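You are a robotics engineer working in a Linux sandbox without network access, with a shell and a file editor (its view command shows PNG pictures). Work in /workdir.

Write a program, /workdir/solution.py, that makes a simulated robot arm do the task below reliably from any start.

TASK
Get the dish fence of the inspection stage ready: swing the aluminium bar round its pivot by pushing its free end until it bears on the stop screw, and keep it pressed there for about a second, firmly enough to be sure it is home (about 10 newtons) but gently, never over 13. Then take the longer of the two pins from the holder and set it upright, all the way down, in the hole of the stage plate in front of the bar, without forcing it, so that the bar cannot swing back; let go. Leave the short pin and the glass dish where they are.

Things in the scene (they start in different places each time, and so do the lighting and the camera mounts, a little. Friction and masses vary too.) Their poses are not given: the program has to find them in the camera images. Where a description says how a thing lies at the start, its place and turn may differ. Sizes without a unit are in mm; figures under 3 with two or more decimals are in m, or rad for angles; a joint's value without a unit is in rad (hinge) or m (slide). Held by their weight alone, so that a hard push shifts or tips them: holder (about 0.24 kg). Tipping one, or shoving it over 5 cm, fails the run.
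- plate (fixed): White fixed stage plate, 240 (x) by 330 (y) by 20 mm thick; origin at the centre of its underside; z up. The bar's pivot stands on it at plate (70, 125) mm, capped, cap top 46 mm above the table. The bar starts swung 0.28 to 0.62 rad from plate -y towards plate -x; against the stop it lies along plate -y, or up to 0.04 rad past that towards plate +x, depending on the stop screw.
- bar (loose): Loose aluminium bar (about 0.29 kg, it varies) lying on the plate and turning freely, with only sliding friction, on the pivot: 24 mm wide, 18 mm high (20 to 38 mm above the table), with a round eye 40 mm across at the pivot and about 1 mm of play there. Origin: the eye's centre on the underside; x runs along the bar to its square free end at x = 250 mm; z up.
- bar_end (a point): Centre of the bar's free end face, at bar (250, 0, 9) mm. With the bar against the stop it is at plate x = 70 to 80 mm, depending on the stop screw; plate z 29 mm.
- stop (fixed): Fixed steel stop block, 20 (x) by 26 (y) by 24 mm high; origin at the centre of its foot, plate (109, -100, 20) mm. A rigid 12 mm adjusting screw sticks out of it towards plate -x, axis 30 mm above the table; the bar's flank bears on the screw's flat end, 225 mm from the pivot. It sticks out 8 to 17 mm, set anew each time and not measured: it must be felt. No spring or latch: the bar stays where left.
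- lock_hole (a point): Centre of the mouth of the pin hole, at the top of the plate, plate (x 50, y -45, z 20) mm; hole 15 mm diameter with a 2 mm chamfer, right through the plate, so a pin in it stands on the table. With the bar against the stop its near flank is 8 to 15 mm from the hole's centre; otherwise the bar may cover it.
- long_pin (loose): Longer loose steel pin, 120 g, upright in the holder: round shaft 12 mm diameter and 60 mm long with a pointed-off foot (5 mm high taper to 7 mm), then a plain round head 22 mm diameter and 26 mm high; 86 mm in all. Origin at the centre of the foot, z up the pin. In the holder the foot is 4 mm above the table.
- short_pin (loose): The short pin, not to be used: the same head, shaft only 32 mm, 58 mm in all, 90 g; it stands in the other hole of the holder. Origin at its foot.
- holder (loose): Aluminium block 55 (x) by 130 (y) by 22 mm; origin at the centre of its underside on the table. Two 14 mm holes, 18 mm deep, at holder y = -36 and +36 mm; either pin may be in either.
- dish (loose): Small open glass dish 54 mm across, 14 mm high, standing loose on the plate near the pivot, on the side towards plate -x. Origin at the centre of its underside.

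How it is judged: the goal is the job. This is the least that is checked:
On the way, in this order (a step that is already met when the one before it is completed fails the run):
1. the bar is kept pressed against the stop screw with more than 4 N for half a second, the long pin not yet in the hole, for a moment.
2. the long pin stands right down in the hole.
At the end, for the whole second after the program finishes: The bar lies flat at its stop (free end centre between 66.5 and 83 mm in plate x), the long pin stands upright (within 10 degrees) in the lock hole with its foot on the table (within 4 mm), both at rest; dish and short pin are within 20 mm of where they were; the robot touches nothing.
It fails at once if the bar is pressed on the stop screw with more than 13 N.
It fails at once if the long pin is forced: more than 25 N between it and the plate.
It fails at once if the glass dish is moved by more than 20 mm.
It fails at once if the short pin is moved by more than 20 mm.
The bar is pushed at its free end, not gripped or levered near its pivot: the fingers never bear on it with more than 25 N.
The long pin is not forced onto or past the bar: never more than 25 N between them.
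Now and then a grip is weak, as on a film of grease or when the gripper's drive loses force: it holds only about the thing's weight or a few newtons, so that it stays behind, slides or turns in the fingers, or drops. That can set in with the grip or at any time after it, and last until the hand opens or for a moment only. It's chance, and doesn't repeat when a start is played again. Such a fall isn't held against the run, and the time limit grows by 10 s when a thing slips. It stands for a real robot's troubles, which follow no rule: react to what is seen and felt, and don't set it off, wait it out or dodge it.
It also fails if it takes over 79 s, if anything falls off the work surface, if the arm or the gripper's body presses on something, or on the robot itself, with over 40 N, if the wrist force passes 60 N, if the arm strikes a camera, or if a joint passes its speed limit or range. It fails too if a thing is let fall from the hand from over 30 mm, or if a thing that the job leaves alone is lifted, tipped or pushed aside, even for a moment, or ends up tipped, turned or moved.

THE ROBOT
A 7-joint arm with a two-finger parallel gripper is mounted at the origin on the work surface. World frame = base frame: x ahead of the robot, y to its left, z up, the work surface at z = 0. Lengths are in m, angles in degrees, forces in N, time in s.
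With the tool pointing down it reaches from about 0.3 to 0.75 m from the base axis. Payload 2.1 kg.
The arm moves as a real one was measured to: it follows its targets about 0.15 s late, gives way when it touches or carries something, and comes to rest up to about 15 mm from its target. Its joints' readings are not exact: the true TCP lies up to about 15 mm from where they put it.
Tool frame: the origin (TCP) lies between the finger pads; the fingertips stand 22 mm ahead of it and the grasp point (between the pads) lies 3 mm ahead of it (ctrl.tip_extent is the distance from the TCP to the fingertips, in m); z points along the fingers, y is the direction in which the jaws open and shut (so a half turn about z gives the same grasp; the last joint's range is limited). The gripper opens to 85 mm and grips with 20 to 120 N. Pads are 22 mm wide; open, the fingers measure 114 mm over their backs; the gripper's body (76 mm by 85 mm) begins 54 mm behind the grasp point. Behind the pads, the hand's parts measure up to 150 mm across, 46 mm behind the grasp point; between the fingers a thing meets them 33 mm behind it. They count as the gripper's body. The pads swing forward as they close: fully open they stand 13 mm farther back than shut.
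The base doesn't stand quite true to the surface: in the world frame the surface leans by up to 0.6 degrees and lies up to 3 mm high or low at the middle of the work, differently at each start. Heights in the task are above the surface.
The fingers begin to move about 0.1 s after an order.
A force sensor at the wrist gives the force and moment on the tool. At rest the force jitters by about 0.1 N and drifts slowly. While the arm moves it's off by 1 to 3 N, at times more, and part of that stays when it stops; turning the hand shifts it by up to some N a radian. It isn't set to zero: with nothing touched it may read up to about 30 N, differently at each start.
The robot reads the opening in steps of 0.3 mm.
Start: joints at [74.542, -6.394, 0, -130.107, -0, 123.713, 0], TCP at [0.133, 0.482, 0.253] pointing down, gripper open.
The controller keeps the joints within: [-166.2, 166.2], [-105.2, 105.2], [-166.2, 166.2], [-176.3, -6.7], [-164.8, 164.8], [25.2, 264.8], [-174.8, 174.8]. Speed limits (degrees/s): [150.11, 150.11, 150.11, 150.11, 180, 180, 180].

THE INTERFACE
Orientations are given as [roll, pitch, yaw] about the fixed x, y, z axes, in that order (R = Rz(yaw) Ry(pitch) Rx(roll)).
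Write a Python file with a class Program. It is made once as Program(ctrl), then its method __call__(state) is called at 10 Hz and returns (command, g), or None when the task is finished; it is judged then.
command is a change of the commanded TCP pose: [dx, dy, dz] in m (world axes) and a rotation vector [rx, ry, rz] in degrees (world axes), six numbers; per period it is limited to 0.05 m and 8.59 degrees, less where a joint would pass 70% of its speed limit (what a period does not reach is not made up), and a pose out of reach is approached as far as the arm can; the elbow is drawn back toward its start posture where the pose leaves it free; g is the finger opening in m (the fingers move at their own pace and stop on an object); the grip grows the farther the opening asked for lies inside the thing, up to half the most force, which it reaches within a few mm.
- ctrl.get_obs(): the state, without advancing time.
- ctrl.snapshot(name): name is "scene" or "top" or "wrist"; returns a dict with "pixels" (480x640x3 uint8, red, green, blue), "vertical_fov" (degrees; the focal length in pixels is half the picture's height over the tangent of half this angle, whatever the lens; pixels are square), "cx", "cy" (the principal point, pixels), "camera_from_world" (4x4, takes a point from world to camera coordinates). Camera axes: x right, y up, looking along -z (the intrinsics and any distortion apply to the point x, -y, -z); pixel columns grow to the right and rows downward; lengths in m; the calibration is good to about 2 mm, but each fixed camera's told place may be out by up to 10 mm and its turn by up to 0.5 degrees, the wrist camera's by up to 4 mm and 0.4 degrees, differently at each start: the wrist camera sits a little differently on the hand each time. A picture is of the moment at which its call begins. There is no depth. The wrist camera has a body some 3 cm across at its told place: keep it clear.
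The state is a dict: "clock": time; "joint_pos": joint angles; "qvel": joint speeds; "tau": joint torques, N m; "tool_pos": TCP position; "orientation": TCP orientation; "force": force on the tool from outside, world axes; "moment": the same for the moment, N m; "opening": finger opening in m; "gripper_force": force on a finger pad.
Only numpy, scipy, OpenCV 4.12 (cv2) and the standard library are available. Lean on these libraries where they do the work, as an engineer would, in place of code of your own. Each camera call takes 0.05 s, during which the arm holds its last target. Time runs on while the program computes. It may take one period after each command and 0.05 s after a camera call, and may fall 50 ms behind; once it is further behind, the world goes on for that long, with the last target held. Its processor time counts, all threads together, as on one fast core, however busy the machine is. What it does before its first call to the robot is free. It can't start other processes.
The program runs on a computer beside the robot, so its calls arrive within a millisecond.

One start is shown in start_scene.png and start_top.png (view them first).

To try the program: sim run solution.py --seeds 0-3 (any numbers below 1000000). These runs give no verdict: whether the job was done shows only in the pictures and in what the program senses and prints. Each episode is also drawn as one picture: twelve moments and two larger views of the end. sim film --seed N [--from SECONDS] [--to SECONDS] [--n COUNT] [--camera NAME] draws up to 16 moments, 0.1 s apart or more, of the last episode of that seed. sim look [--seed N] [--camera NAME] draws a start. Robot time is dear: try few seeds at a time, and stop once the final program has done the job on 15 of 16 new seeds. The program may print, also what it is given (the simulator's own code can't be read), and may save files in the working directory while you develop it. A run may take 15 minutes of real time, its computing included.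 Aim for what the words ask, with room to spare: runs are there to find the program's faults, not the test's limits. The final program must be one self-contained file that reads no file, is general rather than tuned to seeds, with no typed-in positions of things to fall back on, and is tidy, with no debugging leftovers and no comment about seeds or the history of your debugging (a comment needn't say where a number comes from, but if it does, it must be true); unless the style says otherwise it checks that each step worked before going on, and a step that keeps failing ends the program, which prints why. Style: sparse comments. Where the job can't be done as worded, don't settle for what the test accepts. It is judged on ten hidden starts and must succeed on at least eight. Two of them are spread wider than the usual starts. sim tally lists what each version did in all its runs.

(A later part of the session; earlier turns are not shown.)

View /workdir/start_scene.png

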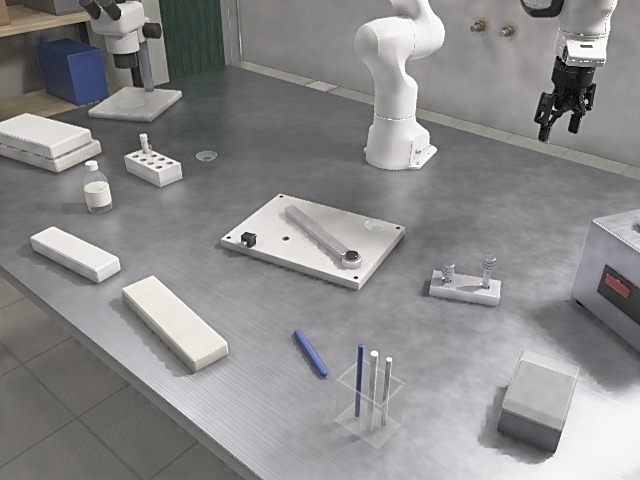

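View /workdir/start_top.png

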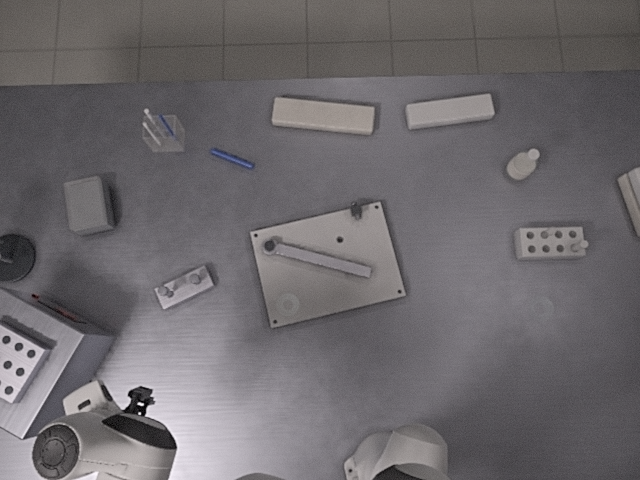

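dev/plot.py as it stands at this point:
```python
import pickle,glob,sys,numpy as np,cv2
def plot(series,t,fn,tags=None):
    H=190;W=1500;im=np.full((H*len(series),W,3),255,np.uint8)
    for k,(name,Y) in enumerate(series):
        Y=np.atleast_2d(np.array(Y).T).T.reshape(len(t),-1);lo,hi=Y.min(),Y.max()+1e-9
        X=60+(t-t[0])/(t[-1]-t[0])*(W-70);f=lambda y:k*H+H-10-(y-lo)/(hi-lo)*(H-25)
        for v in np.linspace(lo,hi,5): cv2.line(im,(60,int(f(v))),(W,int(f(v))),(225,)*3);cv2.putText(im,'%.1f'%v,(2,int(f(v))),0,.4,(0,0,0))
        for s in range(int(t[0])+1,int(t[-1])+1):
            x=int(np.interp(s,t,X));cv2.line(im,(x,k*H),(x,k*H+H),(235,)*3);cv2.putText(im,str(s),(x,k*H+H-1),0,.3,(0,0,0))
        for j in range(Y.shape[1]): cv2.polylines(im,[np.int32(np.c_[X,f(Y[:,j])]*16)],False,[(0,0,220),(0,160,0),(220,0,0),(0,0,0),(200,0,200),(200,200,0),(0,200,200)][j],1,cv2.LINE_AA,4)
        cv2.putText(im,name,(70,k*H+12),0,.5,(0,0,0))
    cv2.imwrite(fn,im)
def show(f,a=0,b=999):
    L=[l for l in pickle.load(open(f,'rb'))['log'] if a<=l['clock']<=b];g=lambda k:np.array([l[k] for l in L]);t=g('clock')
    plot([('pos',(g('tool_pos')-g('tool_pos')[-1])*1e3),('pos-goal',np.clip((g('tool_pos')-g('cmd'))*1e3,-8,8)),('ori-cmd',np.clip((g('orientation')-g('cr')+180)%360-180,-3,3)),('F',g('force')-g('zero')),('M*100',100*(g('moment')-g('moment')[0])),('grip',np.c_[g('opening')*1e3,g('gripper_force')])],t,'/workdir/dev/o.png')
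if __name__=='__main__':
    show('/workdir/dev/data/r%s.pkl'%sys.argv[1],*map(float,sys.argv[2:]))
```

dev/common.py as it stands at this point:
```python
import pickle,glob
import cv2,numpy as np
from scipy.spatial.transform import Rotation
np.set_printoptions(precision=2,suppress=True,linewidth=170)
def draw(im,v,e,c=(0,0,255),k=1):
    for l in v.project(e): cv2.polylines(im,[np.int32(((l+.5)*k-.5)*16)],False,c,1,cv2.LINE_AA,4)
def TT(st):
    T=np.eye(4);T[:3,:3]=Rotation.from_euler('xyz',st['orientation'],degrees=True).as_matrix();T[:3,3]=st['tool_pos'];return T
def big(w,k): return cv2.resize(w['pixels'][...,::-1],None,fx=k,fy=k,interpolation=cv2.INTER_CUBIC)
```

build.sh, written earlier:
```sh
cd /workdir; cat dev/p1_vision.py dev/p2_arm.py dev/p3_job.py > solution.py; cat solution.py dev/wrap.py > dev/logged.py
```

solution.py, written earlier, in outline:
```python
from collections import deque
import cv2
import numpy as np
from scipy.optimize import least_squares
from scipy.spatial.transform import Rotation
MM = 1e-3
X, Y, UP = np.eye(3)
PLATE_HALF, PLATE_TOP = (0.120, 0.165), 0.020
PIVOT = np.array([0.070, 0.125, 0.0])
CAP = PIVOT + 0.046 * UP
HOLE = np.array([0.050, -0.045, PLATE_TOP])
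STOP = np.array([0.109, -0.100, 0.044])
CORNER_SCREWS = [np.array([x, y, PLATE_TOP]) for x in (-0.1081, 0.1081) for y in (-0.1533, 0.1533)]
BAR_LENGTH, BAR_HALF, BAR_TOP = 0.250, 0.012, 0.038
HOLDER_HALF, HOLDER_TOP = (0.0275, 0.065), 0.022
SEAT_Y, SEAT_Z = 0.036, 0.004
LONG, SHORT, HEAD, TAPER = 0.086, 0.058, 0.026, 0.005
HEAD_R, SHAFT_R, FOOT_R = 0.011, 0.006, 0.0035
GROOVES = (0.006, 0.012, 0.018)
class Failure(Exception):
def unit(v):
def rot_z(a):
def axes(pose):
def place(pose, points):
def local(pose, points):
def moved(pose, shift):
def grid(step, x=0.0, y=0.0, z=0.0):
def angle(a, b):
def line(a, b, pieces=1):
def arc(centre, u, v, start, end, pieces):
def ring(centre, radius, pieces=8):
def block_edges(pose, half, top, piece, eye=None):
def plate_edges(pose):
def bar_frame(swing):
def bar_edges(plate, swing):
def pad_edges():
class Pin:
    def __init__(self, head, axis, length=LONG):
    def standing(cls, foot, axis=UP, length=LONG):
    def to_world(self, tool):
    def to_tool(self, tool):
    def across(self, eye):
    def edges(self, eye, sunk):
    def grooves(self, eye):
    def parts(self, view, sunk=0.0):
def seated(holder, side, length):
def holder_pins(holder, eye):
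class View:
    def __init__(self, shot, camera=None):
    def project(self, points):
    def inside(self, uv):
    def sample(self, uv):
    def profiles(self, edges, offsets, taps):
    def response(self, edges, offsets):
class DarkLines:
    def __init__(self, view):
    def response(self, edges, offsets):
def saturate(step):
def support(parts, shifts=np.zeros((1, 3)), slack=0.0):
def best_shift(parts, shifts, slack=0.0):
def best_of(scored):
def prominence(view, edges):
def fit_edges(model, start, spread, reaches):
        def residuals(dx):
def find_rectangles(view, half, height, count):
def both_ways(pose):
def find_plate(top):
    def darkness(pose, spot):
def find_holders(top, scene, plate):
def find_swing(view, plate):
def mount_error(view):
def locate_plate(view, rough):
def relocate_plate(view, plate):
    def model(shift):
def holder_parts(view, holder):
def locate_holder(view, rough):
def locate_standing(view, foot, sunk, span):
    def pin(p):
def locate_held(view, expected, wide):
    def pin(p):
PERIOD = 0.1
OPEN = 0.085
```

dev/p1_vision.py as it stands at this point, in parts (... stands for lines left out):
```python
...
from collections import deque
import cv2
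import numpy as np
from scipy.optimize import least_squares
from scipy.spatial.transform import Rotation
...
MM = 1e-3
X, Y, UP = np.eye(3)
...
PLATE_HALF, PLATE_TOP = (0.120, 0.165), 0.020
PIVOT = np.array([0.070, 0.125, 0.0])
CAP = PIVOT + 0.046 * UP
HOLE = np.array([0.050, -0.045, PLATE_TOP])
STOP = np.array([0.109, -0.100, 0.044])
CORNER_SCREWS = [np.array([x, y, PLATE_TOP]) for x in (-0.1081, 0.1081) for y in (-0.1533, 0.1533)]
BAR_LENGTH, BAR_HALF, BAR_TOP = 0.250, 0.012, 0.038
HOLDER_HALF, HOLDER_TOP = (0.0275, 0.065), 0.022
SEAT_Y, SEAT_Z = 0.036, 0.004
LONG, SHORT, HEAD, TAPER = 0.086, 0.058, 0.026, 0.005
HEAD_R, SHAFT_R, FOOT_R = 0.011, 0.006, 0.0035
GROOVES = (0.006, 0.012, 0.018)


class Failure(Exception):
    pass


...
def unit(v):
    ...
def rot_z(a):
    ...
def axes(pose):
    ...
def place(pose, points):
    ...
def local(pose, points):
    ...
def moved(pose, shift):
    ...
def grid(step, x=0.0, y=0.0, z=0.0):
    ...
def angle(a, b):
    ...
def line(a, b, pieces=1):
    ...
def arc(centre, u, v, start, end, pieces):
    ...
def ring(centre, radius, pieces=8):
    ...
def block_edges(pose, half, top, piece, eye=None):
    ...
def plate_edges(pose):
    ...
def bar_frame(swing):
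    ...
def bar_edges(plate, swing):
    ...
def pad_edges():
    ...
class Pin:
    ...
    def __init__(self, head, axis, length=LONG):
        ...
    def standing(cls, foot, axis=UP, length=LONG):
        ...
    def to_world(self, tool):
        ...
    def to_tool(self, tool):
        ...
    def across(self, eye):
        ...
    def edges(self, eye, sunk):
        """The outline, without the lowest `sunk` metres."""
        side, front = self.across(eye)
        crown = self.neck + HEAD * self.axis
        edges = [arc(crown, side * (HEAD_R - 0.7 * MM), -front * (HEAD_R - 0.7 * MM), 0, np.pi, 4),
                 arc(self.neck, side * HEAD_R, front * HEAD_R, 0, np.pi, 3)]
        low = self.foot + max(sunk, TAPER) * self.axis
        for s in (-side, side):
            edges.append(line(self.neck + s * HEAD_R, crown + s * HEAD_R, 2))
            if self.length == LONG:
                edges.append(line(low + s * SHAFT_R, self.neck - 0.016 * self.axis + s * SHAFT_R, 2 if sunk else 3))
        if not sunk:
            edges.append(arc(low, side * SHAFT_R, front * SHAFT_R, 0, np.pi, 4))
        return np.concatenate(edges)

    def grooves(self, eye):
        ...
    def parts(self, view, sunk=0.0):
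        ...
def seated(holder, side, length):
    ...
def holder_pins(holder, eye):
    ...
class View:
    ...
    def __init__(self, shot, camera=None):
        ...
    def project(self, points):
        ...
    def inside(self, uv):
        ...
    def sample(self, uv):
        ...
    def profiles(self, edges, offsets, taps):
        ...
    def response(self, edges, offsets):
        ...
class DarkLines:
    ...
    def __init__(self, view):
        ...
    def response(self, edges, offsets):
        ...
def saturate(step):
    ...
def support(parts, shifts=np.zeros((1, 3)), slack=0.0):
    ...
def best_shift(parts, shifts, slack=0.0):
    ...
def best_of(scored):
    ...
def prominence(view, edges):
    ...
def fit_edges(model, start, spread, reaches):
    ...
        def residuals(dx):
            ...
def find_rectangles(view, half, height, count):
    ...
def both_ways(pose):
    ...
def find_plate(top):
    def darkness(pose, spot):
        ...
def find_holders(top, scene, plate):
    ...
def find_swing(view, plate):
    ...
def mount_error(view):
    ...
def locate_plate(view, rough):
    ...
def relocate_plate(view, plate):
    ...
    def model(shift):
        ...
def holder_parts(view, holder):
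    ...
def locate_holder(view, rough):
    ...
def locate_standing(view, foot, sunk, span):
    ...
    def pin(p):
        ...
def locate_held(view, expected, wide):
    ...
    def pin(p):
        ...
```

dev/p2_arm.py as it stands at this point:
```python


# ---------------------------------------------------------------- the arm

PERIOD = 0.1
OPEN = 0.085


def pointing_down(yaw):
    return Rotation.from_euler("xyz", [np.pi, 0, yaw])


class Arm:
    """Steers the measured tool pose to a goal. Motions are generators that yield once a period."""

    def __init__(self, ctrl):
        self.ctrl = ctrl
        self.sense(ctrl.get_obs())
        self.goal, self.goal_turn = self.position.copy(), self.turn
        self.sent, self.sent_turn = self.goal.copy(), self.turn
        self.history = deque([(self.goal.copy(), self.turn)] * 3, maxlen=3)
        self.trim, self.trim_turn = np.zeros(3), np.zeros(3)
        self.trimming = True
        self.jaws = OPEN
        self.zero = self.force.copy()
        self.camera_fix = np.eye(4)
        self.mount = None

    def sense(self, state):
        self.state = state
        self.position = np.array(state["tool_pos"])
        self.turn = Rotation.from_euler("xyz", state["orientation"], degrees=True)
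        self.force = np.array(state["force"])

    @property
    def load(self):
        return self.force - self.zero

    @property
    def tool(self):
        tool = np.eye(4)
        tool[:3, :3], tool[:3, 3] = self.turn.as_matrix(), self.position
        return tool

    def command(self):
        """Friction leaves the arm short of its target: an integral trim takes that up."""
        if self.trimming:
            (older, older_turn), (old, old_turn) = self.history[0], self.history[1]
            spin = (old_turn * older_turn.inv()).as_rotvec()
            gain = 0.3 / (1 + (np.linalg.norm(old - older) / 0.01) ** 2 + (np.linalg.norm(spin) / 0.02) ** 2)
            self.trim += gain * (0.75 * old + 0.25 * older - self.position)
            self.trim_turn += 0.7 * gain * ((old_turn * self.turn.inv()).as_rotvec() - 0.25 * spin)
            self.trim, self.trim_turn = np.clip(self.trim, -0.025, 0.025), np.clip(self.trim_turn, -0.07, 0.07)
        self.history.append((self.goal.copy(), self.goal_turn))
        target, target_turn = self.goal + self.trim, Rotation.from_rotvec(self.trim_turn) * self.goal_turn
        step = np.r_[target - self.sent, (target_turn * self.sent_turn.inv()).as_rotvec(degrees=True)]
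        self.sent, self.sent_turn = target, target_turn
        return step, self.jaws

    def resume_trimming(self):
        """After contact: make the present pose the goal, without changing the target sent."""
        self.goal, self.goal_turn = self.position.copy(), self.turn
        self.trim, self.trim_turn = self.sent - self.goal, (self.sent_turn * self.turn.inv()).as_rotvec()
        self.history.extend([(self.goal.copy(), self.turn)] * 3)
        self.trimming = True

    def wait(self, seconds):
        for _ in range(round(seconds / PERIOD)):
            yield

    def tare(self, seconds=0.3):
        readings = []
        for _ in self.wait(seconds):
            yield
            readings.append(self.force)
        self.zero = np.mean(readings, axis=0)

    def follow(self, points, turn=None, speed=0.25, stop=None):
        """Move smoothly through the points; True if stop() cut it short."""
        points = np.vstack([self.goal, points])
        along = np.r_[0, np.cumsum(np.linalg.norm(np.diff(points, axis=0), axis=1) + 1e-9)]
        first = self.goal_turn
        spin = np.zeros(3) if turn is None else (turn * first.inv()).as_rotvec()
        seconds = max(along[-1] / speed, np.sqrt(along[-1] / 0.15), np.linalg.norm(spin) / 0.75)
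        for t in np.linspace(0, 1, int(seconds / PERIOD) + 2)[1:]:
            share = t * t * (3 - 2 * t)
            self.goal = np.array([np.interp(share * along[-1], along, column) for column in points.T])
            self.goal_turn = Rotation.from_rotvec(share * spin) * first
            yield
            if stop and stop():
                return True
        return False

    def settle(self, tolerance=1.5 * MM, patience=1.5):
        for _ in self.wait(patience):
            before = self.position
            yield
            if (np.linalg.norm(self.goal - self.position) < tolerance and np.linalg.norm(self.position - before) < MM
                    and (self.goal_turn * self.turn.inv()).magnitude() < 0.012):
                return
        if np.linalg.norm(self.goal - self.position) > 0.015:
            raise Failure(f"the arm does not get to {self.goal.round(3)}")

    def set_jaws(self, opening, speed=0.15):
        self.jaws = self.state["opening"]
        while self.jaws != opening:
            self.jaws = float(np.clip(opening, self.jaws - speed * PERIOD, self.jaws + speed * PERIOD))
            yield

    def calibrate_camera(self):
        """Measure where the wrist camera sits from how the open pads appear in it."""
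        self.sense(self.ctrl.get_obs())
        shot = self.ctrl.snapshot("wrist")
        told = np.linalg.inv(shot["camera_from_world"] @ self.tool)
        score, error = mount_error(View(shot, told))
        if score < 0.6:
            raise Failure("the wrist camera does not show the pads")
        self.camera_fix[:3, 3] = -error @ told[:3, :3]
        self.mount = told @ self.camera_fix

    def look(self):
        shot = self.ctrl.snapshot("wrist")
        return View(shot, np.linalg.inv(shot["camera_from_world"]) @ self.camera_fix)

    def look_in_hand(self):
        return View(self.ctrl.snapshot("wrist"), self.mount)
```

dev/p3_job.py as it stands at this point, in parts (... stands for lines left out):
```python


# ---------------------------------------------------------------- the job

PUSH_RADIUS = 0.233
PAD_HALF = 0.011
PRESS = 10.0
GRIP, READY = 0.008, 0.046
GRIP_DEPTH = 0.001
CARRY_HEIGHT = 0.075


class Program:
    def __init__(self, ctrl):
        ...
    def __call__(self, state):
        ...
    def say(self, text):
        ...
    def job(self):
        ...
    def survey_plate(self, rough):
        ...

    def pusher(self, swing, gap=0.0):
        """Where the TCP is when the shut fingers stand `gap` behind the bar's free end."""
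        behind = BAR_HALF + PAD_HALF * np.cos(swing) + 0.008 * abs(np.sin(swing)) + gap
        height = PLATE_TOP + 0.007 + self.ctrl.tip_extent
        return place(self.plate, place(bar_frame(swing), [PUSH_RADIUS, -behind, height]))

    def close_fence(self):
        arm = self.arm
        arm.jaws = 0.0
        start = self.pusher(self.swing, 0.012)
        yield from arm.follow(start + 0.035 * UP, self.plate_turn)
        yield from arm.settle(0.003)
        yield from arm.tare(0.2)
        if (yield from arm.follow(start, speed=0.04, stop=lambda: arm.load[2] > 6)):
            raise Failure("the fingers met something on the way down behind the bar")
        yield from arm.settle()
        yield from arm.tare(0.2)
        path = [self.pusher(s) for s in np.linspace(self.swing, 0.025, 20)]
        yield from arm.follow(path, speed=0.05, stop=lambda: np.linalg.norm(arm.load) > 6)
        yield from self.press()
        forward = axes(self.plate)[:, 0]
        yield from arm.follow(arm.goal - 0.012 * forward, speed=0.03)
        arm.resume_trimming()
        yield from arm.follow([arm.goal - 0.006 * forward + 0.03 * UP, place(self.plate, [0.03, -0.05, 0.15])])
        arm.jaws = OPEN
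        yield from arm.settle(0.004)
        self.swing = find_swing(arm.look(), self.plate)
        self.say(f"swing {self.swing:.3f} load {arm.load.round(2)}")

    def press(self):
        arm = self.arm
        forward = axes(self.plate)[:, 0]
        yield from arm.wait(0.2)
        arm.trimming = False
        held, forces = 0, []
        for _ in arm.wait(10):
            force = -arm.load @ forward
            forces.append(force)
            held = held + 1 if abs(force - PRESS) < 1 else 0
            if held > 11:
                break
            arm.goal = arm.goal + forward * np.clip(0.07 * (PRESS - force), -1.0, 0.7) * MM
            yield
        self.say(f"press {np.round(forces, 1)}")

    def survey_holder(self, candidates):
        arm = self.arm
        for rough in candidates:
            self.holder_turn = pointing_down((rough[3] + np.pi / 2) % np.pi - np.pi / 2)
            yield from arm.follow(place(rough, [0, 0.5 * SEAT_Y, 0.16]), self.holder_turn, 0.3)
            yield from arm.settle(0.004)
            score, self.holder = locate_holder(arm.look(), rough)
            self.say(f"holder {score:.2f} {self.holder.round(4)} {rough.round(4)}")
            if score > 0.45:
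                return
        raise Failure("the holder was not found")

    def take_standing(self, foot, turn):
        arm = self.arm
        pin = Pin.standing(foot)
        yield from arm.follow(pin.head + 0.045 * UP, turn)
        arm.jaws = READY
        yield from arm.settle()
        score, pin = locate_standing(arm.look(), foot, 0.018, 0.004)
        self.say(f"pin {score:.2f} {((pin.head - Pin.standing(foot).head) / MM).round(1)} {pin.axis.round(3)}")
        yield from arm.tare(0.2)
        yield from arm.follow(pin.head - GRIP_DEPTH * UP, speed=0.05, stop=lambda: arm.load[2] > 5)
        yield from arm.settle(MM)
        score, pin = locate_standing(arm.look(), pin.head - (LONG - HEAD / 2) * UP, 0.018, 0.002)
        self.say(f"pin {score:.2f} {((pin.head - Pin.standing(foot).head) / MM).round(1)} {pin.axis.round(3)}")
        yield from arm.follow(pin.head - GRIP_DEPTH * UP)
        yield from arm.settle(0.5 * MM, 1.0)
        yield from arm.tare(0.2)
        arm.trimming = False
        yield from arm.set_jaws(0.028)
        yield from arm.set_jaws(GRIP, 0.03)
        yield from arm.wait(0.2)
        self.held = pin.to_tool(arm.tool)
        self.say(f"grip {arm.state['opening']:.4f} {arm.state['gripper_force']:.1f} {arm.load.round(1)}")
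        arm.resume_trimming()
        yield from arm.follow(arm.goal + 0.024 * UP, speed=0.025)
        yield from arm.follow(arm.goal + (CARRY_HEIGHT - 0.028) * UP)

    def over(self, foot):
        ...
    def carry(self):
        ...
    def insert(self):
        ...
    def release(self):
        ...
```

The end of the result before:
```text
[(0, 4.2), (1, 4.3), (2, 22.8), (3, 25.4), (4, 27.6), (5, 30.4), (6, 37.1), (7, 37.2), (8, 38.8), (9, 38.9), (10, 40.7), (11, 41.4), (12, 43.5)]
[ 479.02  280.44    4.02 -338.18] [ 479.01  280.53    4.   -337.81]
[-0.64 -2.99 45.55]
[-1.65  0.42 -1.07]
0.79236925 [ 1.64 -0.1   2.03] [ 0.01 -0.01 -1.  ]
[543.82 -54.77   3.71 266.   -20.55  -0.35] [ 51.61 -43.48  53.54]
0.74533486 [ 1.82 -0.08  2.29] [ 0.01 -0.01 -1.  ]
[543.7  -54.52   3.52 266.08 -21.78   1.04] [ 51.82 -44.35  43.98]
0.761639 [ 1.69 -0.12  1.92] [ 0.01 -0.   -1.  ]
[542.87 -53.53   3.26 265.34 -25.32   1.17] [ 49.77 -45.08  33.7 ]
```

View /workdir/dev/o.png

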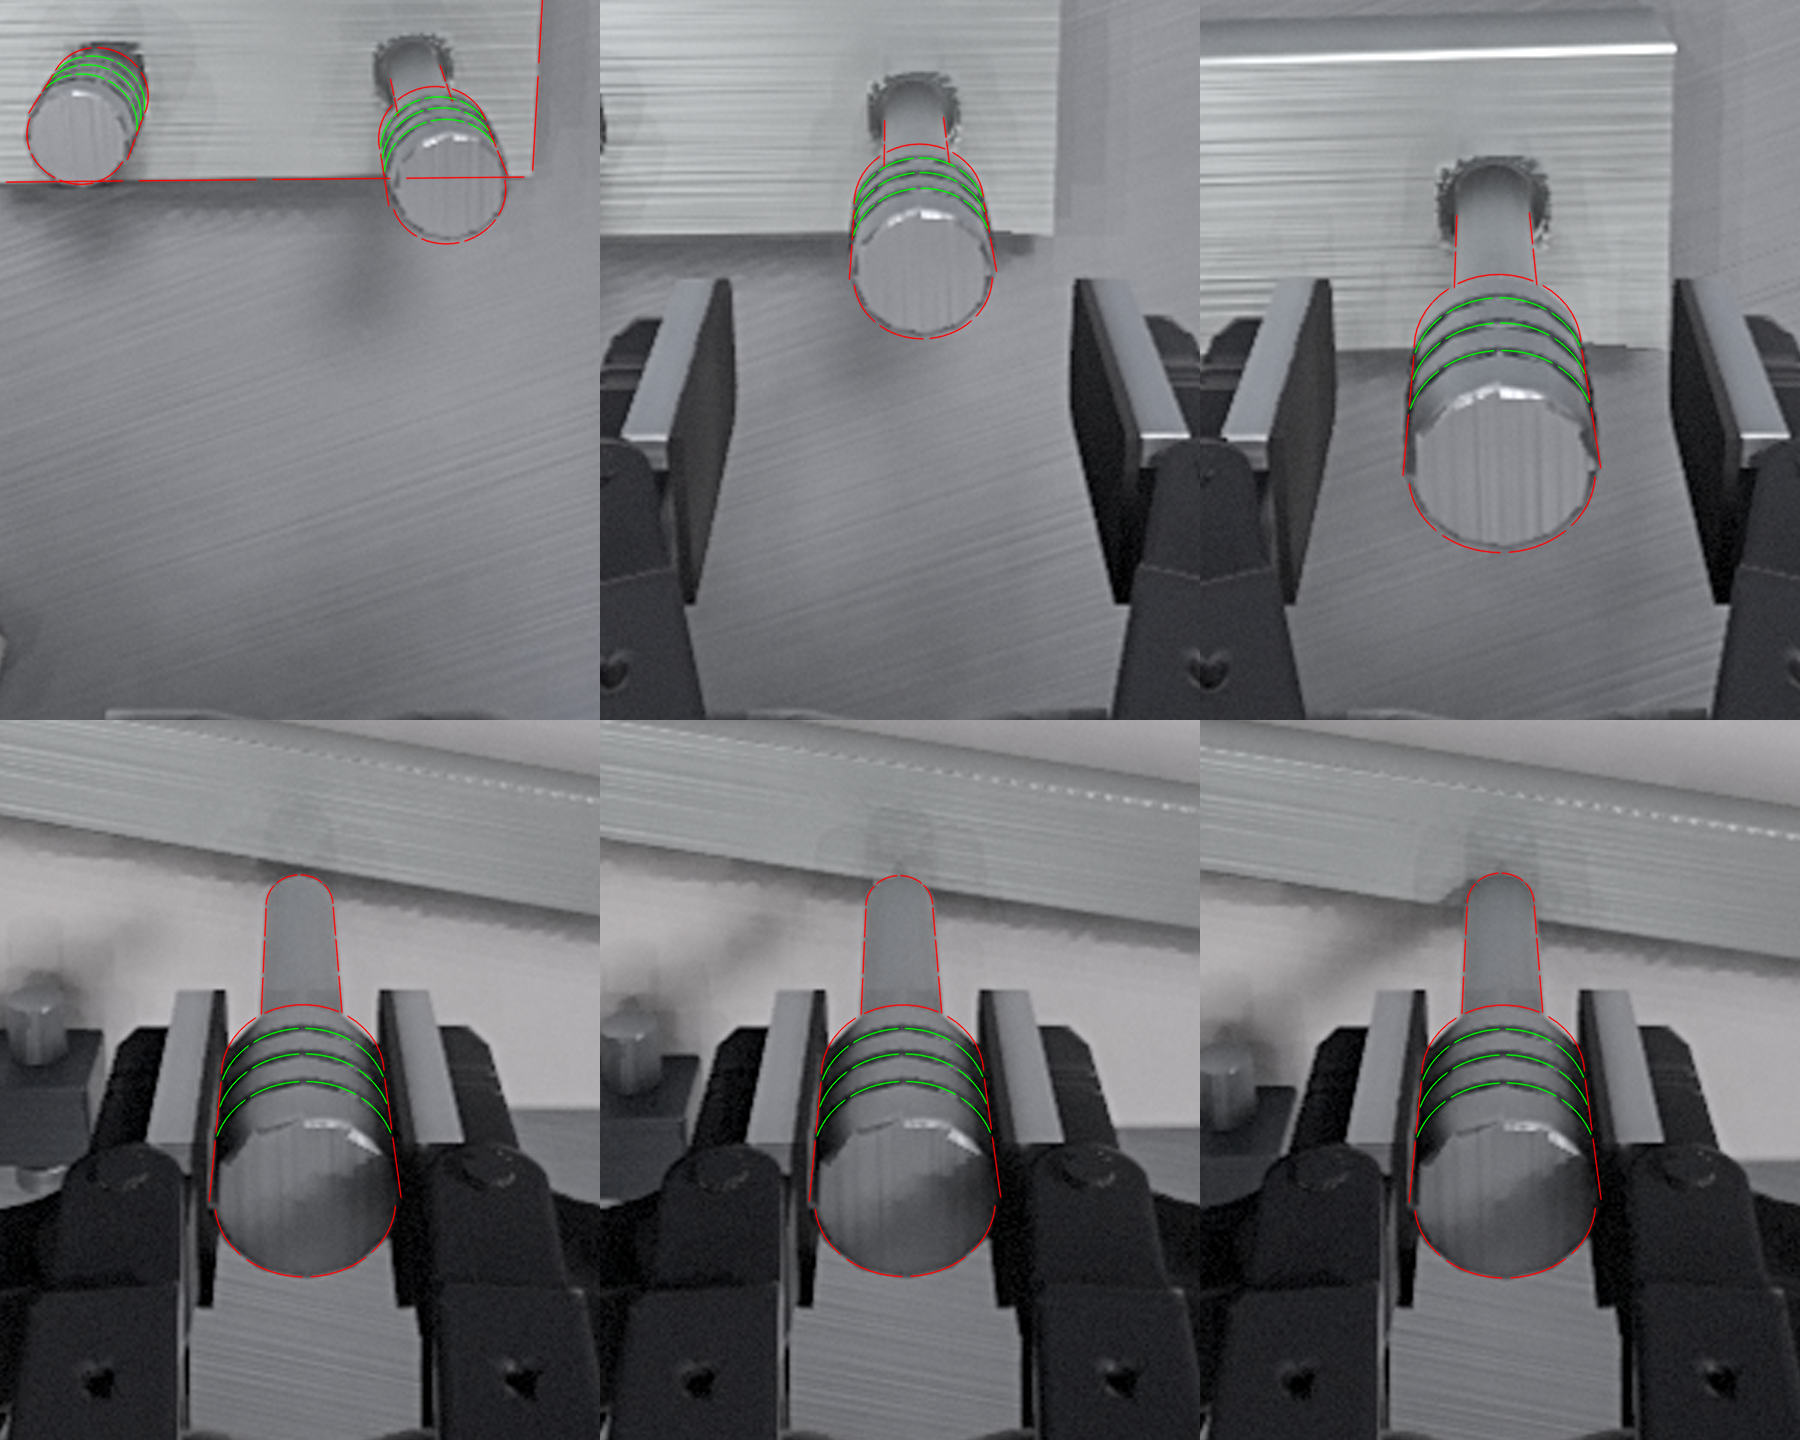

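```bash
cd /workdir/dev; python3 - <<'E'
s=open('p1_vision.py').read()
s=s.replace("HEAD_R, SHAFT_R, FOOT_R = 0.011, 0.006, 0.0035\nGROOVES = (0.006, 0.012, 0.018)","HEAD_R, SHAFT_R, FOOT_R = 0.0108, 0.006, 0.0035\nGROOVES = (0.007, 0.013, 0.019)")
s=s.replace("side * (HEAD_R - 0.7 * MM), -front * (HEAD_R - 0.7 * MM)","side * (HEAD_R - 0.8 * MM), -front * (HEAD_R - 0.8 * MM)").replace("arc(self.neck, side","arc(self.neck + MM * self.axis, side")
open('p1_vision.py','w').write(s)
s=open('p2_arm.py').read()
s=s.replace('''

def pointing_down''','''
# Link length, offset and twist of each joint, and a spring-and-friction model of how the arm gives way.
LINKS = [(0, 0.333, 0), (0, 0, -90), (0, 0.316, 90), (0.0825, 0, 90), (-0.0825, 0.384, -90), (0, 0, 90), (0.088, 0, 90)]
FLANGE, TCP = 0.107, 0.2584
JOINT_SPRINGS = np.diag([40.0, 30, 50, 25, 35, 25, 10])
FLANGE_SPRINGS = np.diag([750.0, 750, 750, 15, 15, 15])
FRICTION = np.array([0.6, 1.1, 0.45, 0.8, 0.45, 0.8, 0.35])
FRICTION_BAND = np.radians([0.12, 0.1, 0.15, 0.12, 0.3, 0.25, 0.4])


def kinematics(q):
    """The tool's pose and the Jacobians of the TCP and of the flange, for joint angles in radians."""
    frame, origins, spins = np.eye(4), [], []
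    for (length, offset, twist), turn in zip(LINKS, q):
        c, s = np.cos(np.radians(twist)), np.sin(np.radians(twist))
        link = np.array([[1, 0, 0, length], [0, c, -s, -s * offset], [0, s, c, c * offset], [0, 0, 0, 1]])
        link[:3, :3] = link[:3, :3] @ rot_z(turn)
        frame = frame @ link
        origins.append(frame[:3, 3].copy())
        spins.append(frame[:3, 2].copy())
    jacobians = [np.hstack([np.cross(spins, origins[-1] + ahead * spins[-1] - origins), spins]).T
                 for ahead in (TCP, FLANGE)]
    frame[:3, 3] += TCP * spins[-1]
    return frame, *jacobians


def pointing_down''',1)
s=s.replace('''        self.trim, self.trim_turn = np.zeros(3), np.zeros(3)
        self.trimming = True
''','''        self.trim, self.drive = np.zeros(6), np.zeros(7)
        self.free = True
        self.push = np.zeros(3)
''')
a=s.index('    def command(self)');b=s.index('    def wait(')
s=s[:a]+'''    def error(self, position, turn):
        return np.r_[position - self.position, (turn * self.turn.inv()).as_rotvec()]

    def command(self):
        """The goal, offset by what it takes to beat the joints' friction and to exert the force `push`."""
        _, tcp, flange = kinematics(np.radians(self.state["joint_pos"]))
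        give = tcp @ np.linalg.inv(JOINT_SPRINGS + flange.T @ FLANGE_SPRINGS @ flange)
        if self.free:
            older, old = self.error(*self.history[0]), self.error(*self.history[1])
            pace = np.linalg.norm((old - older) / np.repeat([0.005, 0.015], 3))
            self.trim += 0.15 / (1 + pace ** 2) * (0.75 * old + 0.25 * older)
            self.trim = np.clip(self.trim, -TRIM_LIMIT, TRIM_LIMIT)
            self.drive = np.tanh(np.linalg.pinv(tcp) @ self.error(self.goal, self.goal_turn) / FRICTION_BAND)
        self.history.append((self.goal.copy(), self.goal_turn))
        offset = self.trim + give @ (FRICTION * self.drive + tcp[:3].T @ self.push)
        target, target_turn = self.goal + offset[:3], Rotation.from_rotvec(offset[3:]) * self.goal_turn
        step = np.r_[target - self.sent, (target_turn * self.sent_turn.inv()).as_rotvec(degrees=True)]
        self.sent, self.sent_turn = target, target_turn
        return step, self.jaws

    def relax(self):
        """Stop pushing, and go on from where the tool really is."""
        self.goal, self.push, self.free = self.position.copy(), np.zeros(3), True
        self.history.extend([(self.goal.copy(), self.goal_turn)] * 3)

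    def feel(self, direction, speed, distance, force):
        """Creep along until something resists with the given force; False if nothing does."""
        trims = deque([self.trim.copy()], maxlen=5)
        for _ in self.wait(distance / speed):
            self.goal = self.goal + direction * speed * PERIOD
            yield
            trims.append(self.trim.copy())
            if -self.load @ direction > force:
                self.trim, self.free = trims[0], False
                return True
        return False

'''+s[b:]
s=s.replace("FRICTION_BAND = ","TRIM_LIMIT = np.repeat([0.025, 0.07], 3)\nFRICTION_BAND = ")
open('p2_arm.py','w').write(s)

s=open('p3_job.py').read()
a=s.index('    def close_fence');b=s.index('    def survey_holder')
s=s[:a]+'''    def close_fence(self):
        arm = self.arm
        forward, _, up = axes(self.plate).T
        arm.jaws = 0.0
        start = self.pusher(self.swing, 0.012)
        yield from arm.follow(start + 0.025 * up, self.plate_turn)
        yield from arm.settle(0.003)
        yield from arm.tare(0.2)
        if not (yield from arm.feel(-up, 0.02, 0.05, 2.5)):
            raise Failure("the fingers did not find the plate")
        miss = (arm.position - start) @ up + PUSH_CLEARANCE
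        self.say(f"touch {miss / MM:.1f}")
        self.plate = moved(self.plate, miss * up)
        arm.relax()
        yield from arm.follow(self.pusher(self.swing, 0.008))
        yield from arm.settle()
        yield from arm.tare(0.2)
        path = [self.pusher(s) for s in np.linspace(self.swing, 0.02, 20)]
        if (yield from arm.follow(path, speed=0.05, stop=lambda: np.linalg.norm(arm.load) > 5)):
            raise Failure("the bar is stuck")
        yield from self.press()
        arm.relax()
        yield from arm.follow(arm.goal - 0.008 * forward)
        yield from arm.follow([arm.goal - 0.006 * forward + 0.03 * UP, place(self.plate, [0.03, -0.05, 0.15])])
        arm.jaws = OPEN
        yield from arm.settle(0.004)
        self.swing = find_swing(arm.look(), self.plate)
        self.say(f"swing {self.swing:.3f} load {arm.load.round(2)}")
        if self.swing > 0.015:
            raise Failure("the bar is not at its stop")

    def press(self):
        arm = self.arm
        forward = axes(self.plate)[:, 0]
        if not (yield from arm.feel(forward, 0.008, 0.03, 3.0)):
            raise Failure("no stop felt")
        self.say(f"contact {((local(self.plate, arm.position) - local(self.plate, self.pusher(0))) / MM).round(1)}")
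        held, forces = 0, []
        for _ in arm.wait(6):
            force = -arm.load @ forward
            forces.append(force)
            held = held + 1 if abs(force - PRESS) < 1 else 0
            if held > 10:
                break
            arm.push = arm.push + forward * np.clip(0.2 * (PRESS - force), -1.0, 1.0)
            yield
        self.say(f"press {np.round(forces, 1)} {arm.push.round(1)}")
        for share in (0.7, 0.5, 0.0):
            arm.push = share * arm.push
            yield

'''+s[b:]
s=s.replace("PLATE_TOP + 0.007 +","PLATE_TOP + PUSH_CLEARANCE +").replace("PAD_HALF = ","PUSH_CLEARANCE = 0.006\nPAD_HALF = ")
s=s.replace("arm.trimming = False","arm.free = False").replace("resume_trimming","relax")
open('p3_job.py','w').write(s)
E
sh build.sh; cd ..; sim run dev/logged.py --seeds 1 | tee dev/out.txt; python3 dev/plot.py $(grep -o 'ID .*' dev/out.txt | cut -c4-)
```

View /workdir/dev/o.png

```text
seed 1: ran (40.93 s, 1.38 s of it while the program computed)
  peaks (forces smoothed over 0.04 s; joint_speed as a share of its limit): {'wrist_N': 13.94, 'joint_speed': 0.37}
  printed:
    ID 84d0c
      4.2 s  plate 0.91 [ 0.5441 -0.0545  0.0043  0.2608 -0.0234  0.0017] swing 0.514
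      8.6 s  touch -3.0
     13.7 s  contact [ 2.7 -0.3 -0.2]
     15.5 s  press [3.5 4.4 4.9 5.9 6.7 7.3 8.1 8.7 9.  9.3 9.3 9.4 9.5 9.6 9.8 9.8 9.9 9.8
     9.9] [ 6.3  1.7 -0.1]
     17.5 s  swing -0.017 load [ 0.28 -0.13 -0.06]
     19.8 s  holder 0.50 [ 0.48    0.2803  0.0009 -0.3226] [ 0.4731  0.2738  0.0013 -0.3431]
     21.4 s  pin 0.69 [ 0.2  1.  -0.3] [-0.009  0.019  1.   ]
     23.0 s  pin 0.79 [-0.8  2.2  0.5] [-0.009  0.013  1.   ]
     25.8 s  grip 0.0207 58.5 [0.1 0.3 0.8]
     30.1 s  expected [-0.4  0.6 -1. ] [-0.011 -0.01  -1.   ]
     30.1 s  held 0.65 [0.6 0.1 0.5] [ 0.003 -0.009 -1.   ] [ 0.3  0.7 73.5] [-0.8  0.5  2.8]
     31.4 s  held 0.65 [0.6 0.1 0.5] [ 0.002 -0.008 -1.   ] [ 0.4  0.6 73.5] [-0.   0.2  0. ]
     37.2 s  down [ 1.   0.4 -5.3] [1.  2.  4.7]
     39.6 s  final 0.87 [11.1  6.  -0.9] [0.187 0.098 0.977]
seed 1 drawn, picture: /workdir/pics/film_32_1.png
1 run
```

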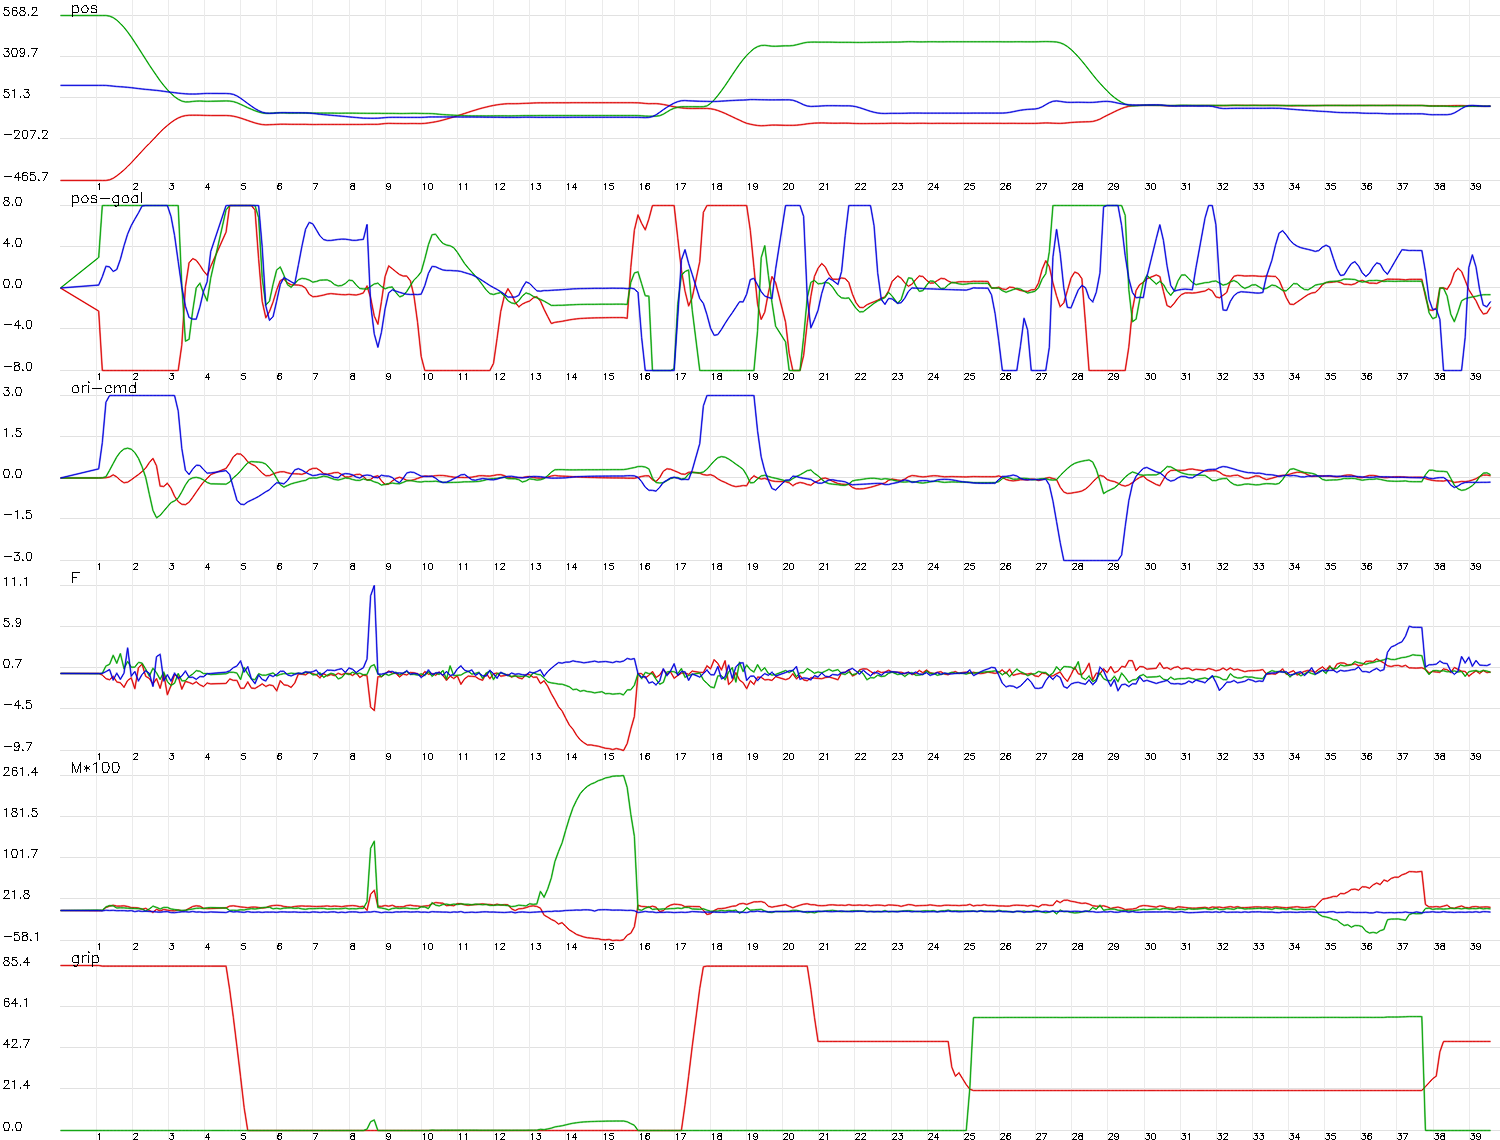

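```bash
cd /workdir/dev; cat > t9.py <<'E'
import sys;sys.path.insert(0,'/workdir')
from solution import *
from common import *
import copy
d=pickle.load(open('data/r84d0c.pkl','rb'))
W=[(st,s) for n,st,s in d['shots'] if n=='wrist']
print([(i,round(st['clock'],1)) for i,(st,s) in enumerate(W)],d['fix'][:3,3]*1e3)
class DV(View):
    k=0;fs=1
    def project(s,P):
        c=(P-s.eye)@s.R;u=c[...,:2]*[1,-1]/np.maximum(-c[...,2:],1e-3)
        return s.centre+s.f*s.fs*u*(1+s.k*np.minimum((u**2).sum(-1,keepdims=True),1.5))
def vw(s): return DV(s,np.linalg.inv(s['camera_from_world'])@d['fix'])
def w(v,k,fs): v=copy.copy(v);v.k=k;v.fs=fs;return v
V=[vw(W[i][1]) for i in(1,2,7,9,11,12)]
for v in V:
    x=fit_edges(lambda x:[(w(v,x[6],1),plate_edges(x[:6]))],np.r_[d['plate'],0],[.01]*3+[.02]*3+[.05],(6,5,3,2));print(x*1e3,v.eye[2], support([(w(v,x[6],1),plate_edges(x[:6]))]))
x=fit_edges(lambda x:[(w(v,x[6],x[7]),plate_edges(x[:6])) for v in V],np.r_[d['plate'],0,1],[.01]*3+[.02]*3+[.05,.05],(6,5,3,2));print(x*1e3)
ims=[]
for i in(5,8,11,12):
    ims.append(big(W[i][1],4)[800:1800,1000:1520])
cv2.imwrite('o.png',np.hstack(ims))
for l in d['log']:
    if 34<l['clock']<38.2: print(round(l['clock'],1),local(d['plate'],l['tool_pos'])*1e3,l['force']-l['zero'],l['moment'],l['opening'])
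E
python3 t9.py
```

View /workdir/dev/o.png

```text
[(0, 4.2), (1, 4.2), (2, 17.5), (3, 19.8), (4, 21.4), (5, 23.0), (6, 30.1), (7, 30.2), (8, 31.4), (9, 31.5), (10, 33.4), (11, 37.5), (12, 39.6)] [3.04 0.89 0.38]
[544.18 -54.49   4.2  260.91 -23.12   1.73   1.24] 0.32145856427555103 [0.9]
[543.96 -54.67   1.95 262.44 -27.18  -1.09  12.46] 0.27564169009322564 [0.64]
[544.12 -54.09   2.15 261.89 -29.12  -2.88  15.51] 0.25036244383558426 [0.5]
[543.88 -53.74   2.52 262.01 -29.45  -1.28  13.33] 0.24375789582819457 [0.46]
[542.8  -52.48   3.95 265.79 -26.21   1.74   1.45] 0.19434652154481072 [0.29]
[543.11 -53.01   3.36 257.99 -36.46   6.22  13.79] 0.24273174780698373 [0.46]
[ 544.78  -53.93    0.36  262.49  -28.27    2.68   11.15 1010.12]
34.0 [ 47.9  -44.54  97.64] [ 0.16 -0.43 -0.2 ] [ 0.01  0.05 -0.08] 0.020679
34.1 [ 47.97 -44.2   95.8 ] [ 0.35 -0.08 -0.12] [ 0.01  0.03 -0.08] 0.020679
34.2 [ 48.19 -44.27  94.08] [-0.19  0.01  0.1 ] [ 0.02  0.02 -0.09] 0.020679
34.3 [ 48.35 -44.63  92.43] [ 0.04 -0.28  0.21] [ 0.01  0.03 -0.08] 0.020679
34.4 [ 48.53 -44.91  90.83] [ 0.25 -0.07 -0.27] [ 0.    0.03 -0.08] 0.020679
34.5 [ 48.74 -45.    89.26] [0.38 0.19 0.14] [ 0.01  0.03 -0.08] 0.020679
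34.6 [ 48.94 -44.85  87.66] [ 0.3  -0.01  0.71] [ 0.02  0.03 -0.08] 0.020679
34.7 [ 49.07 -44.62  86.07] [ 0.16 -0.13 -0.08] [ 0.02  0.03 -0.08] 0.020679
34.8 [ 49.37 -44.63  84.66] [0.53 0.24 0.11] [ 0.09 -0.07 -0.08] 0.020679
34.9 [ 49.83 -44.7   83.49] [0.82 0.37 0.4 ] [ 0.17 -0.11 -0.08] 0.020679
35.0 [ 50.05 -44.64  82.16] [0.43 0.02 0.32] [ 0.18 -0.12 -0.09] 0.020679
35.1 [ 50.09 -44.54  80.51] [0.95 0.8  0.38] [ 0.2  -0.14 -0.07] 0.020679
35.2 [ 50.14 -44.51  78.81] [0.39 0.59 0.4 ] [ 0.22 -0.17 -0.07] 0.020679
35.3 [ 50.2  -44.49  77.2 ] [1.18 0.64 0.14] [ 0.22 -0.18 -0.09] 0.020679
35.4 [ 50.13 -44.38  75.94] [1.33 1.06 0.39] [ 0.28 -0.24 -0.09] 0.020679
35.5 [ 50.   -44.21  75.41] [1.3  0.94 0.3 ] [ 0.27 -0.28 -0.08] 0.020679
35.6 [ 49.98 -44.22  75.39] [1.07 1.   0.35] [ 0.31 -0.27 -0.08] 0.020679
35.7 [ 49.94 -44.23  75.31] [1.11 1.11 0.45] [ 0.35 -0.32 -0.08] 0.020679
35.8 [ 50.03 -44.29  74.88] [1.19 1.48 0.5 ] [ 0.36 -0.29 -0.09] 0.020679
35.9 [ 50.2  -44.47  73.86] [0.99 1.35 0.82] [ 0.34 -0.29 -0.09] 0.020679
36.0 [ 50.29 -44.59  72.61] [1.05 1.27 0.23] [ 0.41 -0.3  -0.09] 0.020679
36.1 [ 50.16 -44.49  71.65] [1.5  1.16 0.23] [ 0.4  -0.39 -0.09] 0.020679
36.2 [ 50.07 -44.38  71.35] [1.55 1.31 0.14] [ 0.38 -0.43 -0.09] 0.020679
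36.3 [ 50.07 -44.39  71.34] [1.51 1.37 0.42] [ 0.44 -0.42 -0.09] 0.020679
36.4 [ 50.04 -44.37  71.16] [1.82 1.5  0.63] [ 0.48 -0.43 -0.08] 0.020679
36.5 [ 50.17 -44.44  70.45] [1.57 1.61 0.33] [ 0.45 -0.38 -0.08] 0.020679
36.6 [ 50.31 -44.54  69.2 ] [1.32 1.72 0.47] [ 0.54 -0.36 -0.09] 0.020679
36.7 [ 50.43 -44.53  68.28] [0.97 1.89 2.66] [ 0.51 -0.17 -0.09] 0.020679
36.8 [ 50.42 -44.55  68.26] [0.87 1.76 3.33] [ 0.57 -0.16 -0.09] 0.020679
36.9 [ 50.41 -44.57  68.26] [0.99 1.75 3.51] [ 0.59 -0.16 -0.09] 0.020679
37.0 [ 50.4  -44.58  68.26] [1.01 1.87 3.78] [ 0.59 -0.16 -0.09] 0.020679
37.1 [ 50.38 -44.58  68.24] [0.87 1.99 3.99] [ 0.64 -0.17 -0.09] 0.020679
37.2 [ 50.34 -44.57  68.21] [1.01 2.05 4.71] [ 0.66 -0.18 -0.08] 0.020679
37.3 [ 50.39 -44.58  68.17] [0.71 2.17 5.94] [ 0.7  -0.07 -0.09] 0.020679
37.4 [ 50.39 -44.58  68.17] [0.69 2.35 5.82] [ 0.7  -0.05 -0.09] 0.020679
37.5 [ 50.39 -44.58  68.17] [0.66 2.29 5.81] [ 0.69 -0.06 -0.08] 0.020679
37.7 [ 50.39 -44.58  68.16] [0.71 2.25 5.81] [ 0.71 -0.05 -0.09] 0.020679
37.8 [ 48.48 -45.29  66.1 ] [0.52 0.46 0.81] [ 0.06  0.05 -0.08] 0.022713
37.9 [ 46.78 -46.66  63.35] [ 0.09 -0.13  1.09] [ 0.02  0.05 -0.08] 0.024747
38.0 [ 46.59 -47.18  62.36] [0.23 0.33 1.1 ] [ 0.02  0.03 -0.07] 0.026781
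38.1 [ 46.8  -47.11  62.4 ] [0.18 0.36 1.17] [ 0.03  0.04 -0.08] 0.028137
38.2 [ 46.87 -47.06  62.42] [0.15 0.29 1.54] [ 0.01  0.04 -0.08] 0.04068
```

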